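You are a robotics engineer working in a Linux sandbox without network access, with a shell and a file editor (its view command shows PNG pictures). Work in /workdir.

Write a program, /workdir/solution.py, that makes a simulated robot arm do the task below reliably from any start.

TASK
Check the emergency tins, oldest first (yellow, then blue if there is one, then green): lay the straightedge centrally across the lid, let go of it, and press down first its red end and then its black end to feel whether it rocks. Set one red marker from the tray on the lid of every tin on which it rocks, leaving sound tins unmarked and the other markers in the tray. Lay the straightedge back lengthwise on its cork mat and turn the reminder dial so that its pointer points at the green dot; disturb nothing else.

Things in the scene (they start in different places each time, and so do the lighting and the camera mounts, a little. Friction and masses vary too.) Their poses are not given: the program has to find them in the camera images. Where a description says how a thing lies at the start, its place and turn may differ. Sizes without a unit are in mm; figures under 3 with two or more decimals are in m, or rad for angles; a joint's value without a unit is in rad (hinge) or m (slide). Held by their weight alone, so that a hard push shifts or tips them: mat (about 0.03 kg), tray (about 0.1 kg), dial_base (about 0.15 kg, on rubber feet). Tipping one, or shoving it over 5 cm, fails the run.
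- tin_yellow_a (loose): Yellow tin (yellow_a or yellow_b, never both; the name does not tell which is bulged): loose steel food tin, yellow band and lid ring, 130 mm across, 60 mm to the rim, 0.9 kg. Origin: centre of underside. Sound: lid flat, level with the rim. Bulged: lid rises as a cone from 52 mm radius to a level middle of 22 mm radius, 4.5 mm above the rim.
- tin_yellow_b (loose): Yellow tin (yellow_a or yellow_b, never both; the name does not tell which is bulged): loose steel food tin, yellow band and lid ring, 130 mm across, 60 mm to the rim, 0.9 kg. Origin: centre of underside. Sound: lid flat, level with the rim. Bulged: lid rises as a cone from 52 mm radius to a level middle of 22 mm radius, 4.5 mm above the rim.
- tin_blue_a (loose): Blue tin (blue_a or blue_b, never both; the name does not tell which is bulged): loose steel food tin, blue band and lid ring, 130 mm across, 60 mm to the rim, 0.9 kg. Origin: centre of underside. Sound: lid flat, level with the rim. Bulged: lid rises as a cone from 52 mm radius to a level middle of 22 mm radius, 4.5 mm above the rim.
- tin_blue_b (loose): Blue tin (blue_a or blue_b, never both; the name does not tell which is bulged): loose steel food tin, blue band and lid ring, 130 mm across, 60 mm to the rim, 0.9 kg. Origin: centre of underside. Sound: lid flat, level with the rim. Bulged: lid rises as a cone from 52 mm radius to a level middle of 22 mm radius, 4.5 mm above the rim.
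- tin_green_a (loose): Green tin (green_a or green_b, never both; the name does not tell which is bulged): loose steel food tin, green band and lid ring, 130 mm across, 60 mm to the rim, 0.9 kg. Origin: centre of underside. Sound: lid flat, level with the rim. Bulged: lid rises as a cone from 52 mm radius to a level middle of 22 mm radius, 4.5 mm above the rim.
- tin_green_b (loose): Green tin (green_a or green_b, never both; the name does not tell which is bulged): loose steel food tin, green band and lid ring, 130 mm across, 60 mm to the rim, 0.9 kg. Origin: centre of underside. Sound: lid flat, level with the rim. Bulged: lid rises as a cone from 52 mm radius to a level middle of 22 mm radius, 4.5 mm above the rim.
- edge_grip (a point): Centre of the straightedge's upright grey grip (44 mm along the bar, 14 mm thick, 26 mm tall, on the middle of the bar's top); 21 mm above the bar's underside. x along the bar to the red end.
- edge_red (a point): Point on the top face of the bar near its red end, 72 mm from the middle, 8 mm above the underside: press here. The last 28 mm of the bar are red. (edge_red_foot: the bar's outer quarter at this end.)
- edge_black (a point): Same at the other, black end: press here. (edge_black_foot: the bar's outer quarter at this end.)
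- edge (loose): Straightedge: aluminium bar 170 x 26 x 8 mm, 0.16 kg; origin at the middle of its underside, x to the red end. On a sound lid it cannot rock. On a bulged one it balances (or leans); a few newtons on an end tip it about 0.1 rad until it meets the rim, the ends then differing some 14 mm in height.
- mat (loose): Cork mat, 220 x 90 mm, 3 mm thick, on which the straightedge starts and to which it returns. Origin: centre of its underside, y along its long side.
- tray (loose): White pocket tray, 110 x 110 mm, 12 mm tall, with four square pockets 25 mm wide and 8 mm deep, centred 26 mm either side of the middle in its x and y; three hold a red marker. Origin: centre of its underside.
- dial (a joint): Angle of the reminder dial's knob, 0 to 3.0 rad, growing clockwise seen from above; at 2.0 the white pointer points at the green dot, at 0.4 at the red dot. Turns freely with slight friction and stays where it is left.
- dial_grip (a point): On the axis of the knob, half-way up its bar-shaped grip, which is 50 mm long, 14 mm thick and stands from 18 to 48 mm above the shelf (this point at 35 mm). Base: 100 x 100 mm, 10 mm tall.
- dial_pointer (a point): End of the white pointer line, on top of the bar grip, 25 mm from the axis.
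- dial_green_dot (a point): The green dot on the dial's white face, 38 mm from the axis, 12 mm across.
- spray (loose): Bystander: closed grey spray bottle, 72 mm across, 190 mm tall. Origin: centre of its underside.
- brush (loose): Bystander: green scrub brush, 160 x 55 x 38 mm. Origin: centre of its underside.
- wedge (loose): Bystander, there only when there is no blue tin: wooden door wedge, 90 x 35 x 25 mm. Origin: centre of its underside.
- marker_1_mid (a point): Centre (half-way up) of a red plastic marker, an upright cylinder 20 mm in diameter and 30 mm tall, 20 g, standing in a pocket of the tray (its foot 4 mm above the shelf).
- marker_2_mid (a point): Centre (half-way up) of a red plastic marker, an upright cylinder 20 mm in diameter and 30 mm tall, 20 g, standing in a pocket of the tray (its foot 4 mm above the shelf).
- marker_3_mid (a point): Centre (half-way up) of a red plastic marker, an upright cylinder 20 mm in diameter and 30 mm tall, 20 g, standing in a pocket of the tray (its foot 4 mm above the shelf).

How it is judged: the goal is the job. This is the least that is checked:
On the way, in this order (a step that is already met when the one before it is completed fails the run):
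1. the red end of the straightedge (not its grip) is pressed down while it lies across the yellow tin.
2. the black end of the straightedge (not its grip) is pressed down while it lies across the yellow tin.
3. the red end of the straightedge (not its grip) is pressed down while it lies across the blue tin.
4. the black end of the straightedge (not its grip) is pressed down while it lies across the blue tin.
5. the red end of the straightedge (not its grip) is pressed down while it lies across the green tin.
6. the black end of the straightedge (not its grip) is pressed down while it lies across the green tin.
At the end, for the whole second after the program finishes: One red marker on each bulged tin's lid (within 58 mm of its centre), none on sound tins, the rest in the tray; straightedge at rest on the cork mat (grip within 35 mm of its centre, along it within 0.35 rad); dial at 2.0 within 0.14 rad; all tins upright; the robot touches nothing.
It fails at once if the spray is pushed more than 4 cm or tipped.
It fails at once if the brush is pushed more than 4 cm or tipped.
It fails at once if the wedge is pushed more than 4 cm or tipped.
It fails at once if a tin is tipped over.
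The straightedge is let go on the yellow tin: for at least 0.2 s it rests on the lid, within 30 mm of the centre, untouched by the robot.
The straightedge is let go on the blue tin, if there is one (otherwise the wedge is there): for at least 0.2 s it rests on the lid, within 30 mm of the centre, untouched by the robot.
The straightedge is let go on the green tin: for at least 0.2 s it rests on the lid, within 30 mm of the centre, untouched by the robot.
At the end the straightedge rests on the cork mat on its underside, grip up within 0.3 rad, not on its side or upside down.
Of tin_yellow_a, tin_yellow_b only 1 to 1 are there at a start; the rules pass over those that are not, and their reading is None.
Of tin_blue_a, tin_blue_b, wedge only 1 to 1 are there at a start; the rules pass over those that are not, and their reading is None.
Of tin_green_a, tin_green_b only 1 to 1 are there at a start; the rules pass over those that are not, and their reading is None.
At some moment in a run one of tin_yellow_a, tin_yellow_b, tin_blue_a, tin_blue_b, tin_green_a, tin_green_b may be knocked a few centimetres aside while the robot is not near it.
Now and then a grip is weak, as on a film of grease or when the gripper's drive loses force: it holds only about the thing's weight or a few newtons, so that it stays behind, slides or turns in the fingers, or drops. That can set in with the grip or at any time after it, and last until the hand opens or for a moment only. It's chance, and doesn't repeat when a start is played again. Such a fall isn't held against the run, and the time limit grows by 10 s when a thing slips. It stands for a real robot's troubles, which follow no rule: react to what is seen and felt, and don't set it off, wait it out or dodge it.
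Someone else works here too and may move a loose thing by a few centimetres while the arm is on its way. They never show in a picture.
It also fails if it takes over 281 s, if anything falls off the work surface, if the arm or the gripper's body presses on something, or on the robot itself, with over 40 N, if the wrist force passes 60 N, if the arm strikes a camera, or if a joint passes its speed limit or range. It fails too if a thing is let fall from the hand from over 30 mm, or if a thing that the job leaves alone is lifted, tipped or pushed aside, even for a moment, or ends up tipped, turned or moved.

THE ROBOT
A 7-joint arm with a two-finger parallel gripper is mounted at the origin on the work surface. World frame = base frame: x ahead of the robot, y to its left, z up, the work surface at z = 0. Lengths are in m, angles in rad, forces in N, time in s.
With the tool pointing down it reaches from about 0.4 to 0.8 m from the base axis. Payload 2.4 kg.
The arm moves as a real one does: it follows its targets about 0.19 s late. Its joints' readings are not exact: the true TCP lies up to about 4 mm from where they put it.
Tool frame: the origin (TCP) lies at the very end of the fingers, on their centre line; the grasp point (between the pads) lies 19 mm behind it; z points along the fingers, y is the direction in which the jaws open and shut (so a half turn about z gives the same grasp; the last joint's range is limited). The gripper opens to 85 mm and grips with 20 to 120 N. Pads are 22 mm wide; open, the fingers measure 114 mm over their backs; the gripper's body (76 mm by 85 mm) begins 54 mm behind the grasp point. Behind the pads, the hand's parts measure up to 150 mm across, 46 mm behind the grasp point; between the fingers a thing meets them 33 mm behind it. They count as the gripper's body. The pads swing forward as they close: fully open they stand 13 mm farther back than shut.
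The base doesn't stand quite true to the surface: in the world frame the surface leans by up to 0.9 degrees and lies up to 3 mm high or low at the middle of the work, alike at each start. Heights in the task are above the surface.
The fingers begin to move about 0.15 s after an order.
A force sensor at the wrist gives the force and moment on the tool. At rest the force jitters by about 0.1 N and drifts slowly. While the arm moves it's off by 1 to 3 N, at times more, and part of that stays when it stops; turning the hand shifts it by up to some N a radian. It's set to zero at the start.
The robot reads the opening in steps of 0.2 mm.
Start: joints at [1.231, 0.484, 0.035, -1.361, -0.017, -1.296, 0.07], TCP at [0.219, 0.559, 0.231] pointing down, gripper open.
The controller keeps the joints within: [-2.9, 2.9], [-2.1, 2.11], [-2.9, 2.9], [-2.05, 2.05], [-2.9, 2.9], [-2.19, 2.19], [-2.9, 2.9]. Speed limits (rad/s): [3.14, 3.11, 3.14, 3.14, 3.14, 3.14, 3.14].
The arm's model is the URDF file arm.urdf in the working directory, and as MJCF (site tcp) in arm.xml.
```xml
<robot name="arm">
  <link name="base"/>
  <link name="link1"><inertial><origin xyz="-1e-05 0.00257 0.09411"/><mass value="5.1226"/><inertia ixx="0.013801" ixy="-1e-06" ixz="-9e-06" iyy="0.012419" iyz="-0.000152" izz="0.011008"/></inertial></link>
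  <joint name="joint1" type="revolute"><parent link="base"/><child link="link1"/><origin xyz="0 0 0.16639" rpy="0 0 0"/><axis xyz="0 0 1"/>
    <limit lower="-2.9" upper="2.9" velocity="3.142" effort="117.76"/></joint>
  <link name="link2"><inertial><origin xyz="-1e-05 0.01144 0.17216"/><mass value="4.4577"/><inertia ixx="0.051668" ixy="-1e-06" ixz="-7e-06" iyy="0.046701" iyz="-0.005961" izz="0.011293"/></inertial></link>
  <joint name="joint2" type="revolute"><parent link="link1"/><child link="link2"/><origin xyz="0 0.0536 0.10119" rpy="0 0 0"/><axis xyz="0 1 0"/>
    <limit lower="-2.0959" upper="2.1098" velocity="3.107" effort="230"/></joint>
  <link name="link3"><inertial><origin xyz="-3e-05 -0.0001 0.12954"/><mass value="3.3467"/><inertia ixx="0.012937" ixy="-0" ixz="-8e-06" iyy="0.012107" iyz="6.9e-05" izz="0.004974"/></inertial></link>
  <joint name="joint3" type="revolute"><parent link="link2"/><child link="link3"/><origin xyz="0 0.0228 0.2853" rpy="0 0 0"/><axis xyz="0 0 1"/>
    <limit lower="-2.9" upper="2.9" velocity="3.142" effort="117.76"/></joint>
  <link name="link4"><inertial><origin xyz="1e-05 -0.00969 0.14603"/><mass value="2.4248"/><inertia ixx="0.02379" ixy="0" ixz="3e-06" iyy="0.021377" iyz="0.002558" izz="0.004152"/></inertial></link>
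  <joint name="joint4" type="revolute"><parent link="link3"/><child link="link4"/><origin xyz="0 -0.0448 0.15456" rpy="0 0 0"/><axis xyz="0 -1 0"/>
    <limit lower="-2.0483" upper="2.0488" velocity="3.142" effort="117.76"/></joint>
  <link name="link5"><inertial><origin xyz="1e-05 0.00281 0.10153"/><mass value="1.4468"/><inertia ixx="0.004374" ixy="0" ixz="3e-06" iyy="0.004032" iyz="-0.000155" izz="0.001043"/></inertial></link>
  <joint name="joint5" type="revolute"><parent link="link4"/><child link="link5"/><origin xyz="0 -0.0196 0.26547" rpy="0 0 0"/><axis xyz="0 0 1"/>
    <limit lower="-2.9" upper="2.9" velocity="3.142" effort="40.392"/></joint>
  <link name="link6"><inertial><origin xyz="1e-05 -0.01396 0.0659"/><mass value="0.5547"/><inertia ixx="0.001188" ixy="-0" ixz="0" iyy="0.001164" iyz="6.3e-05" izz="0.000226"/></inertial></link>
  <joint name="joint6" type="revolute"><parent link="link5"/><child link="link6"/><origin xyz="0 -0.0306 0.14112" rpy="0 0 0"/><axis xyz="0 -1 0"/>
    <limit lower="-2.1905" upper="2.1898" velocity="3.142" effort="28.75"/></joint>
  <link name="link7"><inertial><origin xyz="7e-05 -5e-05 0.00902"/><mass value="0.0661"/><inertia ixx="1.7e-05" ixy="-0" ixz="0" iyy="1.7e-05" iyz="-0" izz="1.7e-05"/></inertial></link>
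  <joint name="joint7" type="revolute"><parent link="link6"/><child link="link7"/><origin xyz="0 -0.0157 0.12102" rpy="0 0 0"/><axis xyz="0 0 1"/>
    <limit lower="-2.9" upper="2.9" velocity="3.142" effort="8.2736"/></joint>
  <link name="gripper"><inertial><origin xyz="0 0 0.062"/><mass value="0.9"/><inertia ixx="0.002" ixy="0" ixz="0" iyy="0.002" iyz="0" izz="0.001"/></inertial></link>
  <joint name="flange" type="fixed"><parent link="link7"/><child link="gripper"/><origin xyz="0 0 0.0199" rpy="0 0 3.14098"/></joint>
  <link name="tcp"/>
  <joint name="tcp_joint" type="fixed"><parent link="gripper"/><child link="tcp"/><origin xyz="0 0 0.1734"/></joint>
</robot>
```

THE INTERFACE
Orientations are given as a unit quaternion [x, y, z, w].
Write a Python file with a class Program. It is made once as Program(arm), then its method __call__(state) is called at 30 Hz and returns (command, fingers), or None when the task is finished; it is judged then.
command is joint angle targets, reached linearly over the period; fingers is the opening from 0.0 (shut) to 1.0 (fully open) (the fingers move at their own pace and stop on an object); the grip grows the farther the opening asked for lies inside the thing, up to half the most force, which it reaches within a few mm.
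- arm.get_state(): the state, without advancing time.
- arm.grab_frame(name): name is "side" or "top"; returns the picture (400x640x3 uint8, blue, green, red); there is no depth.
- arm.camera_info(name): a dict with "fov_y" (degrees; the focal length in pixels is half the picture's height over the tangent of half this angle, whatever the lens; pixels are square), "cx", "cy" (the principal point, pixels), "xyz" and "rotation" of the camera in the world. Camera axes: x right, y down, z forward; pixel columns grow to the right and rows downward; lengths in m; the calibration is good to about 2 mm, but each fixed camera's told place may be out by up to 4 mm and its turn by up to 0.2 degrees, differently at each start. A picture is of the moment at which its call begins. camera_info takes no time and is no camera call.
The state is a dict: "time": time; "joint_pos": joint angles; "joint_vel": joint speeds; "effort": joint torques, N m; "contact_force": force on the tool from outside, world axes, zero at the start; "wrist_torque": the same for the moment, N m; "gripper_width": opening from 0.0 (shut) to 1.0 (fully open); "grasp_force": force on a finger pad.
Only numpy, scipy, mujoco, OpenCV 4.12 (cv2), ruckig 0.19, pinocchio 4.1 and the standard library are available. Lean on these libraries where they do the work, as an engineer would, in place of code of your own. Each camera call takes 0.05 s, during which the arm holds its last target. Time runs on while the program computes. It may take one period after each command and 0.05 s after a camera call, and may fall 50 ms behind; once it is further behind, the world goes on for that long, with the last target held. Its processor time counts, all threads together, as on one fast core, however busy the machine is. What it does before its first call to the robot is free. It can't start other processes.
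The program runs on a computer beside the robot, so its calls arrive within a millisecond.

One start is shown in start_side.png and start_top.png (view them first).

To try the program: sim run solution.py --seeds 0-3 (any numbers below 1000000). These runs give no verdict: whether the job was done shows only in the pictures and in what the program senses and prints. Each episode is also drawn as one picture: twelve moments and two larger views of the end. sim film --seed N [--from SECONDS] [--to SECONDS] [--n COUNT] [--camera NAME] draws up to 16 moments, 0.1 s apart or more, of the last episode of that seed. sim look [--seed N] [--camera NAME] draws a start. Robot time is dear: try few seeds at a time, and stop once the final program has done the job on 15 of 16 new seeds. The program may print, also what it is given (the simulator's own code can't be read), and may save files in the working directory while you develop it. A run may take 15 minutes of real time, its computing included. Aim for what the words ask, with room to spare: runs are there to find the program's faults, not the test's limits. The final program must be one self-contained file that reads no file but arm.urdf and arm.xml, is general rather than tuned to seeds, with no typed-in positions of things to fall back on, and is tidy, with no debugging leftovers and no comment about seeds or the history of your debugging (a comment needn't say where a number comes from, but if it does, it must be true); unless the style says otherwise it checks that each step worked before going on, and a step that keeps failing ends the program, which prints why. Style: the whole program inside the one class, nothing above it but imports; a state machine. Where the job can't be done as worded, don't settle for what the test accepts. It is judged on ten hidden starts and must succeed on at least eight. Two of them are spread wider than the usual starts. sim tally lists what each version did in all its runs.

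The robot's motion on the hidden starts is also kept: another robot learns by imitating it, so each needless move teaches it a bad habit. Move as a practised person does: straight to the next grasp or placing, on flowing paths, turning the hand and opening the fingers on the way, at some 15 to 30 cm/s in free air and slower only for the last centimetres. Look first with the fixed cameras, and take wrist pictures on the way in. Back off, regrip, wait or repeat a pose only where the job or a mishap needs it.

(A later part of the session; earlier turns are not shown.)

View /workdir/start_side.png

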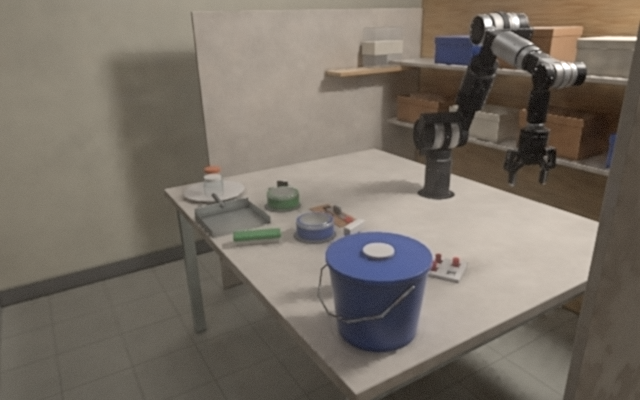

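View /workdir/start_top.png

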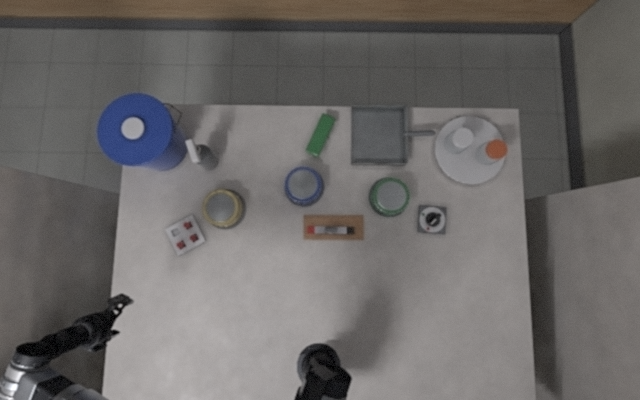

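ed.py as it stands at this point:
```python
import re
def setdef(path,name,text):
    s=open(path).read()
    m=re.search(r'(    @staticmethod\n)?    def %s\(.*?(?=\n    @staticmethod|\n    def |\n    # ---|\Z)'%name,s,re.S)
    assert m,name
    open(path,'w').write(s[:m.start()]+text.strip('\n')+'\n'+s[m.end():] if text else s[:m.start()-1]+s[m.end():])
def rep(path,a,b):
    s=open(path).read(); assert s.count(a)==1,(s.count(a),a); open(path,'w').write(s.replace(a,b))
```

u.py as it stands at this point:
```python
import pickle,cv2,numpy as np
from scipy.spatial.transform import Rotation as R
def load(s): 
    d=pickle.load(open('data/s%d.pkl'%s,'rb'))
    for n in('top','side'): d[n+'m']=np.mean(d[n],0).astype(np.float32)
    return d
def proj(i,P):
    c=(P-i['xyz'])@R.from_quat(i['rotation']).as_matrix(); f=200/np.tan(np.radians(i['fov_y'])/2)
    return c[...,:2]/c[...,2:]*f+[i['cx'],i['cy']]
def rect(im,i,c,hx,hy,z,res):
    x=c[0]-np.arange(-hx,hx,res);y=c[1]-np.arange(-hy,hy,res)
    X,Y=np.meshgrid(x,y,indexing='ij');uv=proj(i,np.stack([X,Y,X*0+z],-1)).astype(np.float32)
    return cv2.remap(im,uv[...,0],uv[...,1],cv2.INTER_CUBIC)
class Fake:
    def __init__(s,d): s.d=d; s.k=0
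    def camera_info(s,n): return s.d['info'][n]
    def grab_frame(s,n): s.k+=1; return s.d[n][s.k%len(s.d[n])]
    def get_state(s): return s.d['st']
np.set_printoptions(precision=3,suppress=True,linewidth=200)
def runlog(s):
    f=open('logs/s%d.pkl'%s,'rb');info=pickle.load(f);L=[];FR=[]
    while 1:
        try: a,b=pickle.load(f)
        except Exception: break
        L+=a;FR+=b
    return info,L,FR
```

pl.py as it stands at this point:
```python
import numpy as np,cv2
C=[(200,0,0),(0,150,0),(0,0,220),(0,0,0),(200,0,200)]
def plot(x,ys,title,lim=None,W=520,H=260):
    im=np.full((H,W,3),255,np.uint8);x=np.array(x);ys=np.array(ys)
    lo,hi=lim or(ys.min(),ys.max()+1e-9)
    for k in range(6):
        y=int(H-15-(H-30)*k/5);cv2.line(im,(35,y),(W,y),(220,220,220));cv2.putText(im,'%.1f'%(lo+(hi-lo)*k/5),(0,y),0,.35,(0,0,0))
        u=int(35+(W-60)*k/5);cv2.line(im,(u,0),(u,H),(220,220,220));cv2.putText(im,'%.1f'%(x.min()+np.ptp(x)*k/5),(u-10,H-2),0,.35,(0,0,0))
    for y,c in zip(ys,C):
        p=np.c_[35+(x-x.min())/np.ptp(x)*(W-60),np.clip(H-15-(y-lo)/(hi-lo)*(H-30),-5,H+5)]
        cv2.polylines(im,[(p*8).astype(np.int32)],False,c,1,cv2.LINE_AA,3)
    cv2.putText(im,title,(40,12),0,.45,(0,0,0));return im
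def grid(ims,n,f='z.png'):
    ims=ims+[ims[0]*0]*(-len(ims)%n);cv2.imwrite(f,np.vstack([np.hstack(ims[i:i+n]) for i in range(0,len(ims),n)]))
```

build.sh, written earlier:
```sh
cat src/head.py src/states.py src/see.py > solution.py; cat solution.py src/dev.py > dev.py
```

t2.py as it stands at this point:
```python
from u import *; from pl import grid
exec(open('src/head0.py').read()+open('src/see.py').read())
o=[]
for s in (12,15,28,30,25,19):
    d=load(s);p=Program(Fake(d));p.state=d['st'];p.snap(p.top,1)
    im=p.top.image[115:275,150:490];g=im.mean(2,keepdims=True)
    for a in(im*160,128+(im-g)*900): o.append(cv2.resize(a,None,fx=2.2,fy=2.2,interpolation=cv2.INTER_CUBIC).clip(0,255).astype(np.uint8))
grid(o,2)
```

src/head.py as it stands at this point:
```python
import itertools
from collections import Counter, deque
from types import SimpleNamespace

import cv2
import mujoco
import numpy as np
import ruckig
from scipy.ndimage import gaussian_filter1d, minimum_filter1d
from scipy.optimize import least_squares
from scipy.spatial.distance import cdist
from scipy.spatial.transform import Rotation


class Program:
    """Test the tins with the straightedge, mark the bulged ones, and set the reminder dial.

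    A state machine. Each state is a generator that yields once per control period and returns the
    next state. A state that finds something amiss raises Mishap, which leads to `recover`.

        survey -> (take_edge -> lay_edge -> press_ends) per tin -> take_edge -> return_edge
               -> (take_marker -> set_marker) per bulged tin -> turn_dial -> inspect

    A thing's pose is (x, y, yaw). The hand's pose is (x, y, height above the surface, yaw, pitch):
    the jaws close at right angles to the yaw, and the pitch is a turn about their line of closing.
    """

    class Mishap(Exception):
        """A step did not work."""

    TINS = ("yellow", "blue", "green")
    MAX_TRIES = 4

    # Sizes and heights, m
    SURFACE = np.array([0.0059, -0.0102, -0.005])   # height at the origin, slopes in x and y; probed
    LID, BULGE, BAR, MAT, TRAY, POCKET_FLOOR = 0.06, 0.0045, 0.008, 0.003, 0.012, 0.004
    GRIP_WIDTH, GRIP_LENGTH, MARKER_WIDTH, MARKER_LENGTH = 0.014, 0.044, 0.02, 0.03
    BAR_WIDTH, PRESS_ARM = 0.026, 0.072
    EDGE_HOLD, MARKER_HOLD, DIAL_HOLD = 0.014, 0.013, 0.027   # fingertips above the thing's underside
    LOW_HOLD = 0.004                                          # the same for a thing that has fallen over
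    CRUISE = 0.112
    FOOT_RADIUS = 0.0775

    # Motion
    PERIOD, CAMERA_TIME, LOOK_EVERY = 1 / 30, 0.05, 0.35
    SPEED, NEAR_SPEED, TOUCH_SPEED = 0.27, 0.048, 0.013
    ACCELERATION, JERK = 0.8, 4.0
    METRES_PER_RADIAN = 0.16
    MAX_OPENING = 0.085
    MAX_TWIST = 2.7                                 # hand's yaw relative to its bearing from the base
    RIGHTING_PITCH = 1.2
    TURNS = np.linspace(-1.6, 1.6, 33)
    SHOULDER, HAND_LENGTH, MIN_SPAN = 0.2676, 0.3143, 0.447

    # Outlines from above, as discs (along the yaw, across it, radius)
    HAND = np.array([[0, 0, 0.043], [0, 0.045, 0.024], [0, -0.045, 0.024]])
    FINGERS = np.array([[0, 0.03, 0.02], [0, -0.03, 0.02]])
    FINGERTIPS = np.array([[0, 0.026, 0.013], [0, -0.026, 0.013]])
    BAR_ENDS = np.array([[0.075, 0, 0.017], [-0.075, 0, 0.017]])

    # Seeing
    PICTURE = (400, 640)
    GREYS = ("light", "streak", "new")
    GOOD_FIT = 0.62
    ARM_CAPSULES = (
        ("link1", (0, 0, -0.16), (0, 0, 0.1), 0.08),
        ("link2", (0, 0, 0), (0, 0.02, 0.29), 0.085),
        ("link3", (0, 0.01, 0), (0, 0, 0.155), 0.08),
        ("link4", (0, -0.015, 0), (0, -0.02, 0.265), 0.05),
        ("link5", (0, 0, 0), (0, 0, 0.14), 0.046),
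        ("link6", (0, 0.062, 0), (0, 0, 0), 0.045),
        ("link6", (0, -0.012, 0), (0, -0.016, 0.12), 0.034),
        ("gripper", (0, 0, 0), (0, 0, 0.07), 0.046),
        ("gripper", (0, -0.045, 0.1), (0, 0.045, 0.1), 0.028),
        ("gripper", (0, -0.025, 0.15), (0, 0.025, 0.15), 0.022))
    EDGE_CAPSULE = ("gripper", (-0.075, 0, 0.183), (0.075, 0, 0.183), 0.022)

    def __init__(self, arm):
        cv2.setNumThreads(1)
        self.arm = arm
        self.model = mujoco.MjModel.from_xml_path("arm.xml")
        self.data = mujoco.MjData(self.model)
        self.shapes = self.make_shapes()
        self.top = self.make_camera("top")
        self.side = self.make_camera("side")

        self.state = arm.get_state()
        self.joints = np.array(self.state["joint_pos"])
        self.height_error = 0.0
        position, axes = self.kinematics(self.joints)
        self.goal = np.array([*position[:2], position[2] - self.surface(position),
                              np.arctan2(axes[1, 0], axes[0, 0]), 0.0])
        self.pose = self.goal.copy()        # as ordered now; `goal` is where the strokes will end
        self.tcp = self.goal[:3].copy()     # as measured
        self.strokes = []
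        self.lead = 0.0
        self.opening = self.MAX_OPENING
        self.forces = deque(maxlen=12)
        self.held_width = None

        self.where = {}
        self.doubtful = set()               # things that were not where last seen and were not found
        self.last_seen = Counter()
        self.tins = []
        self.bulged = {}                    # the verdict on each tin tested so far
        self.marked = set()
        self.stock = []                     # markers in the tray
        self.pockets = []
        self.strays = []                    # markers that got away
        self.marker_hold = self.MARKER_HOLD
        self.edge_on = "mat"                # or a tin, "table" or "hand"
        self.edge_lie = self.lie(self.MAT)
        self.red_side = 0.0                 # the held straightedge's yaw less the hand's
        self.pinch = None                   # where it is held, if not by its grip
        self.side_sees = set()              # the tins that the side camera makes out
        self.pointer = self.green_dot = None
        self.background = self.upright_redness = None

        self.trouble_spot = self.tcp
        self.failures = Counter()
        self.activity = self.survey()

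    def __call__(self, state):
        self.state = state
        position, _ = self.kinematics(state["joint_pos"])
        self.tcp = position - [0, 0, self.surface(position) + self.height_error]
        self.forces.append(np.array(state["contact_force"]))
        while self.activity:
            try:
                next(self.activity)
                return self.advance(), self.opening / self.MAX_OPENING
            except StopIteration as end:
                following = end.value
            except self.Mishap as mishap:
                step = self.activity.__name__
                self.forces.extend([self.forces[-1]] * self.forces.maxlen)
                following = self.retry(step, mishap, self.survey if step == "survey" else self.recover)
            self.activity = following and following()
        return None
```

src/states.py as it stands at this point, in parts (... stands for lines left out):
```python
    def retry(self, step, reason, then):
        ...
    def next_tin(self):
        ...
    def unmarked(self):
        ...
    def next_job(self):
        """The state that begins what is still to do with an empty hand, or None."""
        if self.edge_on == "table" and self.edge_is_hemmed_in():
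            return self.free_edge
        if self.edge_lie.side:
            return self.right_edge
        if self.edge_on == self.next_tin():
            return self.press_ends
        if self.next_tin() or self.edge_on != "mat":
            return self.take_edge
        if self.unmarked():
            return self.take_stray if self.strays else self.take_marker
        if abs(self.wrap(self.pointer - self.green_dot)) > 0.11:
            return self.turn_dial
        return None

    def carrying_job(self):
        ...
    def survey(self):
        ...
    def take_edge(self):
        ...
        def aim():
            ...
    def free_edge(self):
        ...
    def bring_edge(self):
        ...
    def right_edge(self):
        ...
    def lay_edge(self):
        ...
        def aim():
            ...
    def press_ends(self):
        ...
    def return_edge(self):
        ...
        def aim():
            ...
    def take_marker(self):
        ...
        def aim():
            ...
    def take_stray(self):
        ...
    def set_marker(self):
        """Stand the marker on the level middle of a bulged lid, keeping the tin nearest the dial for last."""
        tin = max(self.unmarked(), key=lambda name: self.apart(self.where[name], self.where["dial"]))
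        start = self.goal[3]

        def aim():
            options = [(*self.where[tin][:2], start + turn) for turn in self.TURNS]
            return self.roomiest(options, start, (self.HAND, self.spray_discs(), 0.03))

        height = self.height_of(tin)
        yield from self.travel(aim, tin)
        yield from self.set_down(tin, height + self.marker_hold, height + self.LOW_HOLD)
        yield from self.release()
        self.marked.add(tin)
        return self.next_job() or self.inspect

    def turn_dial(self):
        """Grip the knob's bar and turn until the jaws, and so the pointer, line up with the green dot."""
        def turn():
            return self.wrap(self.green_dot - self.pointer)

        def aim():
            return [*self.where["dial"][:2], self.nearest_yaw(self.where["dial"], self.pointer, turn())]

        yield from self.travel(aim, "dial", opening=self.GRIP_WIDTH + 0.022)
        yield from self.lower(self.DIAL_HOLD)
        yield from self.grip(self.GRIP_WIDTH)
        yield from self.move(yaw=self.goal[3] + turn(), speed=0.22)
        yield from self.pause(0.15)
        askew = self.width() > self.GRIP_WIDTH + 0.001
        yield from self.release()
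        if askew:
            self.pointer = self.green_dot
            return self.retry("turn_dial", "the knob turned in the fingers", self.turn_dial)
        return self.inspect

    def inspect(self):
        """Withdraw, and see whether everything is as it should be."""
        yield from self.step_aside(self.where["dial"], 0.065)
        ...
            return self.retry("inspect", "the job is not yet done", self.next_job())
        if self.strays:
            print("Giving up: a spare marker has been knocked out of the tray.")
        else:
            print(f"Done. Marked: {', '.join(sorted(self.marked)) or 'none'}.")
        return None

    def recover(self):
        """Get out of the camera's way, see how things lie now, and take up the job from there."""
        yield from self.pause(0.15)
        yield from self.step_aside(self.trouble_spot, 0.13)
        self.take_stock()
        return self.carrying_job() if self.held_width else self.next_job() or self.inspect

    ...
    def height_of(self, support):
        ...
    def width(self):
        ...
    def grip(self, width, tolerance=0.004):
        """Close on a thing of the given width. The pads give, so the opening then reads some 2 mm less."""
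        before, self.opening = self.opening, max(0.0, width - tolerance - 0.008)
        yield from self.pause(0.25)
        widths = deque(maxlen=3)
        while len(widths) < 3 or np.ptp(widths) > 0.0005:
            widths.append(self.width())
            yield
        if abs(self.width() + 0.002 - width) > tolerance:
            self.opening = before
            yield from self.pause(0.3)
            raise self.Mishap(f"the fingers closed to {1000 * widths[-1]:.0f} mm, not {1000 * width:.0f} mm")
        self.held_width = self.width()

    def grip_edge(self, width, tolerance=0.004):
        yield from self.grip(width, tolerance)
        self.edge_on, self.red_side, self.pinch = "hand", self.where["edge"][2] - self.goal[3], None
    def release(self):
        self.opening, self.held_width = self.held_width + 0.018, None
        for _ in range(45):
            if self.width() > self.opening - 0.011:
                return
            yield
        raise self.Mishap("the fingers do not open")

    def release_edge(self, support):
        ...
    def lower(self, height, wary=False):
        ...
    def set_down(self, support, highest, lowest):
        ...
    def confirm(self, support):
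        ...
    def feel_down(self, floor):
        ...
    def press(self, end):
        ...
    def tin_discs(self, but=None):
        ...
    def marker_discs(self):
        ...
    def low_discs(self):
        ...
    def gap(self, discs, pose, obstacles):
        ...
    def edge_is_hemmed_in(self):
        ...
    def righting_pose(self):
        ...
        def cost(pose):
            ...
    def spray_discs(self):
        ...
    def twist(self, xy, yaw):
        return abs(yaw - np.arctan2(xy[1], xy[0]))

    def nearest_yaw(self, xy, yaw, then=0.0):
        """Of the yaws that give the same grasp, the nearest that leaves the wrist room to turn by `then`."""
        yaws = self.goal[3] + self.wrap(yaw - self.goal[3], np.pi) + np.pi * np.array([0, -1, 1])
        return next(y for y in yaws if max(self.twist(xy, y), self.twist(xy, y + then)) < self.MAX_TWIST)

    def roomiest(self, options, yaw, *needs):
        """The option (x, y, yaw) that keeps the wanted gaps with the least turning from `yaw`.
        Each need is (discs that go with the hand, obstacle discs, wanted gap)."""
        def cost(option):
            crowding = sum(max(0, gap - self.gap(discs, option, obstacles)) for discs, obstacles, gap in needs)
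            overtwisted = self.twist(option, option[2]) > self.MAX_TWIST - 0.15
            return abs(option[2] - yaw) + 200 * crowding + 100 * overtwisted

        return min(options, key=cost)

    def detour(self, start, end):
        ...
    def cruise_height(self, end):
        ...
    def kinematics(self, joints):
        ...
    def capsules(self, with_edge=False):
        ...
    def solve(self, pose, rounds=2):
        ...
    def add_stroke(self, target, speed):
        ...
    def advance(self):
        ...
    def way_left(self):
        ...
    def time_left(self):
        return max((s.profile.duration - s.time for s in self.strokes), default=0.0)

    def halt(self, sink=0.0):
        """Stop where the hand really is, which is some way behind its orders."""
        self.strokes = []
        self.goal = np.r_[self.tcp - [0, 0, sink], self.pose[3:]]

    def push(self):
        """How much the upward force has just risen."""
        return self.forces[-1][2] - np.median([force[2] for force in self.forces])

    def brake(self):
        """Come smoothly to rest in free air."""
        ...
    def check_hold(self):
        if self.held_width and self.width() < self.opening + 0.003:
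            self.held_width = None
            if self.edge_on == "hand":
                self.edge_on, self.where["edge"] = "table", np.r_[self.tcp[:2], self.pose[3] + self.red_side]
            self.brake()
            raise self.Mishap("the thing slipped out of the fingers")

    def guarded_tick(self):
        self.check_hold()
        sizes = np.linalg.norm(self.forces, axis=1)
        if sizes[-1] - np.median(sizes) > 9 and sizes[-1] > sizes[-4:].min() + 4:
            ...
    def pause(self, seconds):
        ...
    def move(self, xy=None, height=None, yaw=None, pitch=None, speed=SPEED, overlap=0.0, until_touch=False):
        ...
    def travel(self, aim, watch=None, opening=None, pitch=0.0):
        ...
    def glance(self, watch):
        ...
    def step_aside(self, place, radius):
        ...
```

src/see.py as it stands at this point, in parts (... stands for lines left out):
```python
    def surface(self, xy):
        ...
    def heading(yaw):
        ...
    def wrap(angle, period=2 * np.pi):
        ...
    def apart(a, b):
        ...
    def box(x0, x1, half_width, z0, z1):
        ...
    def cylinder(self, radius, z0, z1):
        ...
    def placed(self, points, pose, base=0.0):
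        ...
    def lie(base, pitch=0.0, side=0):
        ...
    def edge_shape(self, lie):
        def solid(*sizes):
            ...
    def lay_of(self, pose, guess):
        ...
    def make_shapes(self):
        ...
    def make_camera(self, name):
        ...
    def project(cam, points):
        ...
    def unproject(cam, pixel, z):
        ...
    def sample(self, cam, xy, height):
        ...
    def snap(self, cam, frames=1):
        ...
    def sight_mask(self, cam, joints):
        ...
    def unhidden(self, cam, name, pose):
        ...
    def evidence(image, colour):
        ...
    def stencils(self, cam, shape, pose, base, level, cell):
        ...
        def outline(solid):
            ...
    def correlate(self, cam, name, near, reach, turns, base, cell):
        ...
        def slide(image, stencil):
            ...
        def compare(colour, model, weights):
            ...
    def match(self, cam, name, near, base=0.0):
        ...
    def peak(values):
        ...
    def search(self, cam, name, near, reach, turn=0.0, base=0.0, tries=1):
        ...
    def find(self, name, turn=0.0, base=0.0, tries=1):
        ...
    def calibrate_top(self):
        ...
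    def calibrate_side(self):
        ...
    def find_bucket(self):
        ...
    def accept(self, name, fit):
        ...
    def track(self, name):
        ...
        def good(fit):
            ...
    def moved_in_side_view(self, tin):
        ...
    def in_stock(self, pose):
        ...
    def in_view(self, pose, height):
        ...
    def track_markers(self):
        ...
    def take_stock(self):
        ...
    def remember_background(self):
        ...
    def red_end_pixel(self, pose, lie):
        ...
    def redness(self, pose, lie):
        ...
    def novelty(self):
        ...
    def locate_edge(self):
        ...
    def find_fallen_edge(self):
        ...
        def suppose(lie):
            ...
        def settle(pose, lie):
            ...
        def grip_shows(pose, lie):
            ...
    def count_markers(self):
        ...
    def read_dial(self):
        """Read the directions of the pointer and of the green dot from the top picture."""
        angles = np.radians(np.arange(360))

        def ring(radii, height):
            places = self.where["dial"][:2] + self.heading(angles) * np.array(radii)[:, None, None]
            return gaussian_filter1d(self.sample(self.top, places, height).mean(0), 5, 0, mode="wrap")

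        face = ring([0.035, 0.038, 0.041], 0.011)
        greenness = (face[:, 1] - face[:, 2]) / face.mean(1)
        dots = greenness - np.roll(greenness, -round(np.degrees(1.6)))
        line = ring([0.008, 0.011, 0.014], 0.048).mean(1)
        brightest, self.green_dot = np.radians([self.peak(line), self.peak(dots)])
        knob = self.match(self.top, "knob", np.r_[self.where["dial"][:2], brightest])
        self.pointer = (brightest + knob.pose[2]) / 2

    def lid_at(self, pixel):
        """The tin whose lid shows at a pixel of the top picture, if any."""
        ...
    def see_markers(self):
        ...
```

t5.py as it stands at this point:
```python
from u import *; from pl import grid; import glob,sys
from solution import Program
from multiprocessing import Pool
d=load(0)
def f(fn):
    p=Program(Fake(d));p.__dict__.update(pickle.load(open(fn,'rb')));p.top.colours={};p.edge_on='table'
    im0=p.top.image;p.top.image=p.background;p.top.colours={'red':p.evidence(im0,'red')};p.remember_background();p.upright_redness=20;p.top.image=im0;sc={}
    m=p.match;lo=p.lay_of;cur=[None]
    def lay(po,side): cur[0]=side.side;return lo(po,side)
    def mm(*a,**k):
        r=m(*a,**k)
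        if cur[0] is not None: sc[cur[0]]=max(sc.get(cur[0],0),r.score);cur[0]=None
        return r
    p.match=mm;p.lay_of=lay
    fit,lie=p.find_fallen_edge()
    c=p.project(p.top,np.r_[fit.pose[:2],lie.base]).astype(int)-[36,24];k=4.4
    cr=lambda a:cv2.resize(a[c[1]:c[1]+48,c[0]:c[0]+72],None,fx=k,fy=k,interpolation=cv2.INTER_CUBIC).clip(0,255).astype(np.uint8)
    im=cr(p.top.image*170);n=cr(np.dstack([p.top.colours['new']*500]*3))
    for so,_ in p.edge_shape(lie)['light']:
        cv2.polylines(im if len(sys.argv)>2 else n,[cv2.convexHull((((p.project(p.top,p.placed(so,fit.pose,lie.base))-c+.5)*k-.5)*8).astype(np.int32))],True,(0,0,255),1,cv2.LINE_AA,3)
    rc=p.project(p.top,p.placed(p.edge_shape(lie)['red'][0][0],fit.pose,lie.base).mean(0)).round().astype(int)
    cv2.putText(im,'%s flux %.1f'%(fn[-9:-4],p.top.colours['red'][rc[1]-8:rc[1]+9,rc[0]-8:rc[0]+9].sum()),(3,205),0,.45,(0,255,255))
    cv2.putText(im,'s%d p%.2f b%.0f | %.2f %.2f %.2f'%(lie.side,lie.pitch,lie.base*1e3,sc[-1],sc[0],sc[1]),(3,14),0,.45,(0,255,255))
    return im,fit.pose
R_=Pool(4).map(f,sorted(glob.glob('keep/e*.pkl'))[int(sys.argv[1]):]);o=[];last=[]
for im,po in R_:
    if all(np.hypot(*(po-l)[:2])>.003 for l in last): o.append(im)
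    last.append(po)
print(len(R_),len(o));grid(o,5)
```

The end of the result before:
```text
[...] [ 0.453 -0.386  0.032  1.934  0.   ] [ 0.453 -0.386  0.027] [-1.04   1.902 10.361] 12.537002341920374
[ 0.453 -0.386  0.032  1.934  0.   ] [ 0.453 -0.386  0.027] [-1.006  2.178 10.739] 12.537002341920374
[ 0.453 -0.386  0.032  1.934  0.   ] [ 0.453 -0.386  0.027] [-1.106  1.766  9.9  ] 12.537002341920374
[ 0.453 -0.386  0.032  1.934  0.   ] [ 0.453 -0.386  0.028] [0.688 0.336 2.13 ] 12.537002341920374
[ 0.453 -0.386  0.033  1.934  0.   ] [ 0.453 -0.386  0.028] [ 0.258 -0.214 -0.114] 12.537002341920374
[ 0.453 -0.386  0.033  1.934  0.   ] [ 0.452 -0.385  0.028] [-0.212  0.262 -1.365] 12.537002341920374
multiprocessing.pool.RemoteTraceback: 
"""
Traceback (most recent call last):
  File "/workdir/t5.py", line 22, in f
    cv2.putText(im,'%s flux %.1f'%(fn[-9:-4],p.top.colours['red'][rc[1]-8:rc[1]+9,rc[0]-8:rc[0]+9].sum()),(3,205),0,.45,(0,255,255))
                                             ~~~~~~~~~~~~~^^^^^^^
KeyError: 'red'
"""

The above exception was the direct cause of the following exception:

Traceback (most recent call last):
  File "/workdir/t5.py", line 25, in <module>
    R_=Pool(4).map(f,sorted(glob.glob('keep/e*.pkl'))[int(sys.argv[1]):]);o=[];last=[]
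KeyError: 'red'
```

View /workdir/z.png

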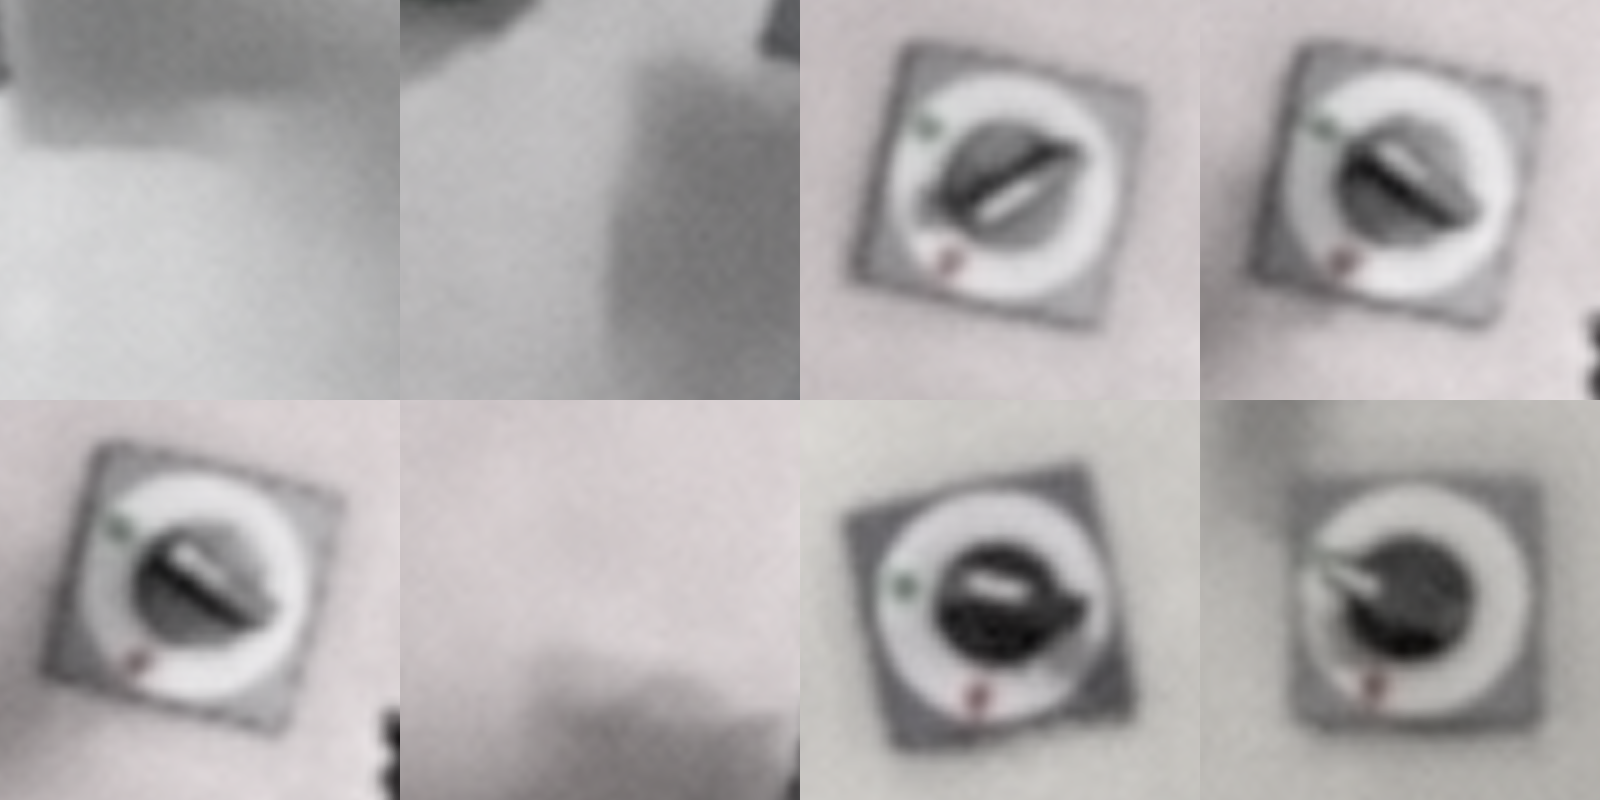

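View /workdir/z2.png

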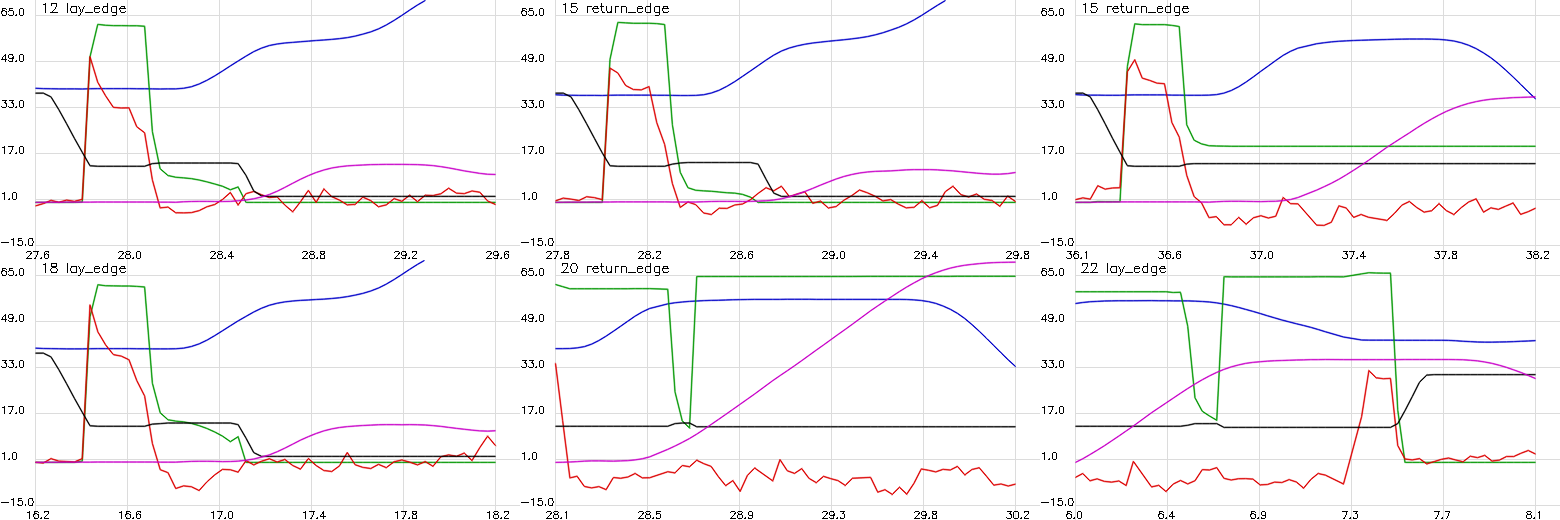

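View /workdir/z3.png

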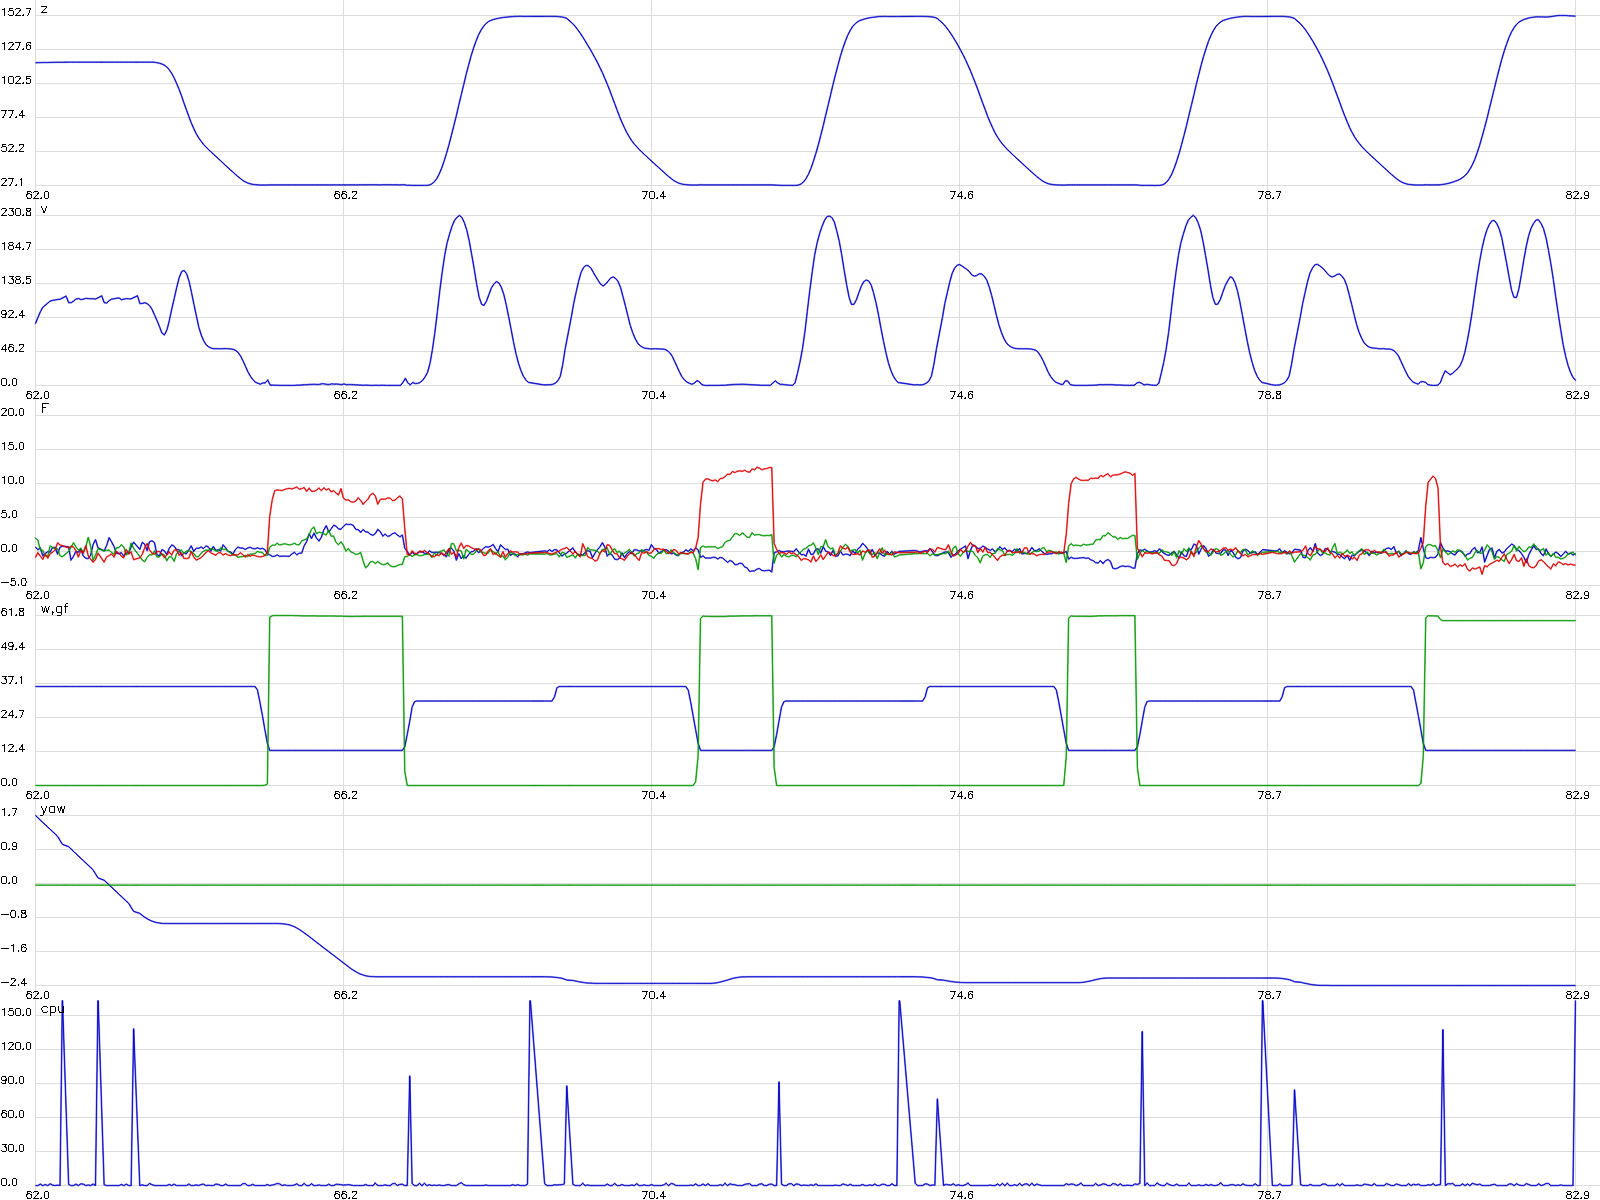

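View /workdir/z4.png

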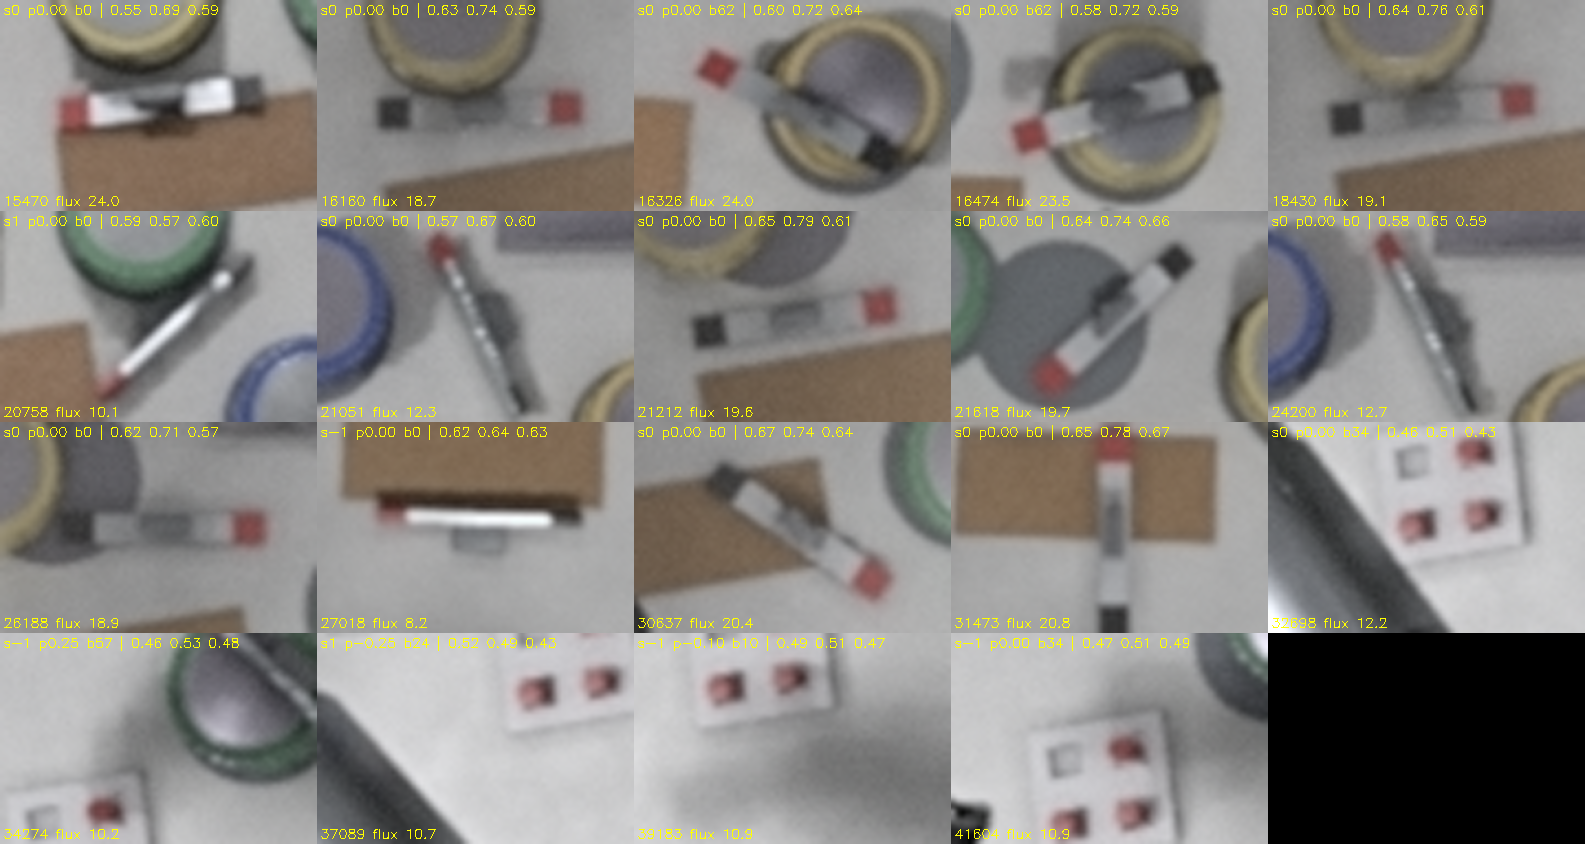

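```bash
cd /workdir; python - <<'E'
from ed import *
H,S,P='src/head.py','src/states.py','src/see.py'
rep(H,'''        """A step did not work."""
''','''        """A step did not work."""

    class WeakGrip(Mishap):
        """The grip gave way while the thing was still all but resting."""
''')
rep(H,'MAX_TRIES = 4','MAX_TRIES = 5')
rep(H,'''            except self.Mishap as mishap:
                step = self.activity.__name__
                self.forces.extend([self.forces[-1]] * self.forces.maxlen)
''','''            except self.WeakGrip as mishap:
                following = self.retry("lift", mishap, self.regrip)
            except self.Mishap as mishap:
                step = self.activity.__name__
''')
rep(H,'        self.held_width = None\n','        self.held_width = None\n        self.last_grip = None\n')
rep(H,'self.pointer = self.green_dot = None','self.pointer = self.green_dot = None\n        self.dial_left_at = None            # the pointer\'s direction as the jaws left it')
rep(S,'''    def push(self)''','''    def tare(self):
        """Take the present force as the normal one."""
        self.forces.extend([self.forces[-1]] * self.forces.maxlen)

    def push(self)''')
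rep(S,'''        self.held_width = self.width()
''','''        self.held_width = self.width()
        self.last_grip = SimpleNamespace(pose=self.goal.copy(), width=width, tolerance=tolerance,
                                         force=self.state["grasp_force"])
        self.tare()
''')
rep(S,'''            raise self.Mishap("the thing slipped out of the fingers")
''','''            raise self.Mishap("the thing slipped out of the fingers")
        if (self.held_width and self.state["grasp_force"] < 0.3 * self.last_grip.force
                and np.linalg.norm(self.tcp - self.last_grip.pose[:3]) < 0.005 and self.goal[2] > self.tcp[2] + 0.01):
            self.halt()
            raise self.WeakGrip("the grip gave way")
''')
rep(S,'''        yield from self.pause(0.15)
        yield from self.step_aside(''','''        yield from self.pause(0.15)
        self.tare()
        yield from self.step_aside(''')
rep(S,'''    def recover(self)''','''    def regrip(self):
        """Let the thing rest where it was taken, and take it again."""
        grip = self.last_grip
        yield from self.move(grip.pose[:2], grip.pose[2], speed=self.NEAR_SPEED, overlap=0.1)
        yield from self.release()
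        yield from self.grip(grip.width, grip.tolerance)
        return self.carrying_job()

    def recover(self)''')
setdef(S,'turn_dial','''
    def turn_dial(self):
        """Grip the knob's bar and turn until the jaws, and so the pointer, line up with the green dot."""
        yield from self.travel(lambda: [*self.where["dial"][:2], self.dial_yaw()], "dial", self.GRIP_WIDTH + 0.022)
        yield from self.lower(self.DIAL_HOLD)
        yield from self.grip(self.GRIP_WIDTH)
        try:
            yield from self.move(yaw=self.goal[3] + self.dial_turn(), speed=0.22)
            yield from self.pause(0.15)
            if self.width() > self.GRIP_WIDTH + 0.001:
                raise self.Mishap("the knob turned in the fingers")
        except self.Mishap:
            yield from self.release()
            raise
        self.pointer = self.dial_left_at = self.green_dot
        yield from self.release()
        return self.inspect
''')
rep(S,'abs(self.wrap(self.pointer - self.green_dot)) > 0.11','abs(self.dial_turn()) > 0.08')
rep(S,'''    def roomiest''','''    def dial_turn(self):
        return self.wrap(self.green_dot - self.pointer)

    def dial_yaw(self):
        return self.nearest_yaw(self.where["dial"], self.pointer, self.dial_turn())

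    def roomiest''')
rep(S,'self.held_width + 0.018, None','self.width() + 0.018, None')
rep(S,'''        start = self.goal[3]

        def aim():
            options''','''        start = self.goal[3]
        if len(self.unmarked()) == 1:       # begin the turn towards the dial on the way
            start += np.clip((self.dial_yaw() - start) / 2, -1.0, 1.0)

        def aim():
            options''')
rep(P,'''        self.pointer = (brightest + knob.pose[2]) / 2
''','''        self.pointer = (brightest + knob.pose[2]) / 2
        if self.dial_left_at is not None and abs(self.wrap(self.pointer - self.dial_left_at)) < 0.35:
            self.pointer = self.dial_left_at        # the jaws tell it more finely than the picture does
''')
rep('t5.py',"p.top.colours['red'][rc","p.evidence(p.top.image,'red')[rc")
rep('t5.py',"return im,fit.pose","return np.vstack([im,n]),fit.pose")
E
sh build.sh; python t5.py 99; python - <<'E'
from u import *; from pl import grid
o=[]
for s,t in[(18,0),(18,18.5),(18,27.5),(18,36.5)]:
    info,L,FR=runlog(s);F=[f for f in FR if f[1]['time']>t and f[0]=='top'][:2]
    o.append((rect(np.mean([f[2] for f in F],0).astype(np.float32),info['top'],(.64,.116),.1,.1,.07,.0005)[:400,:400]*1.3).clip(0,255).astype(np.uint8))
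grid(o,4,'z2.png')
E
```

View /workdir/z.png

View /workdir/z2.png

```text
6 5
```

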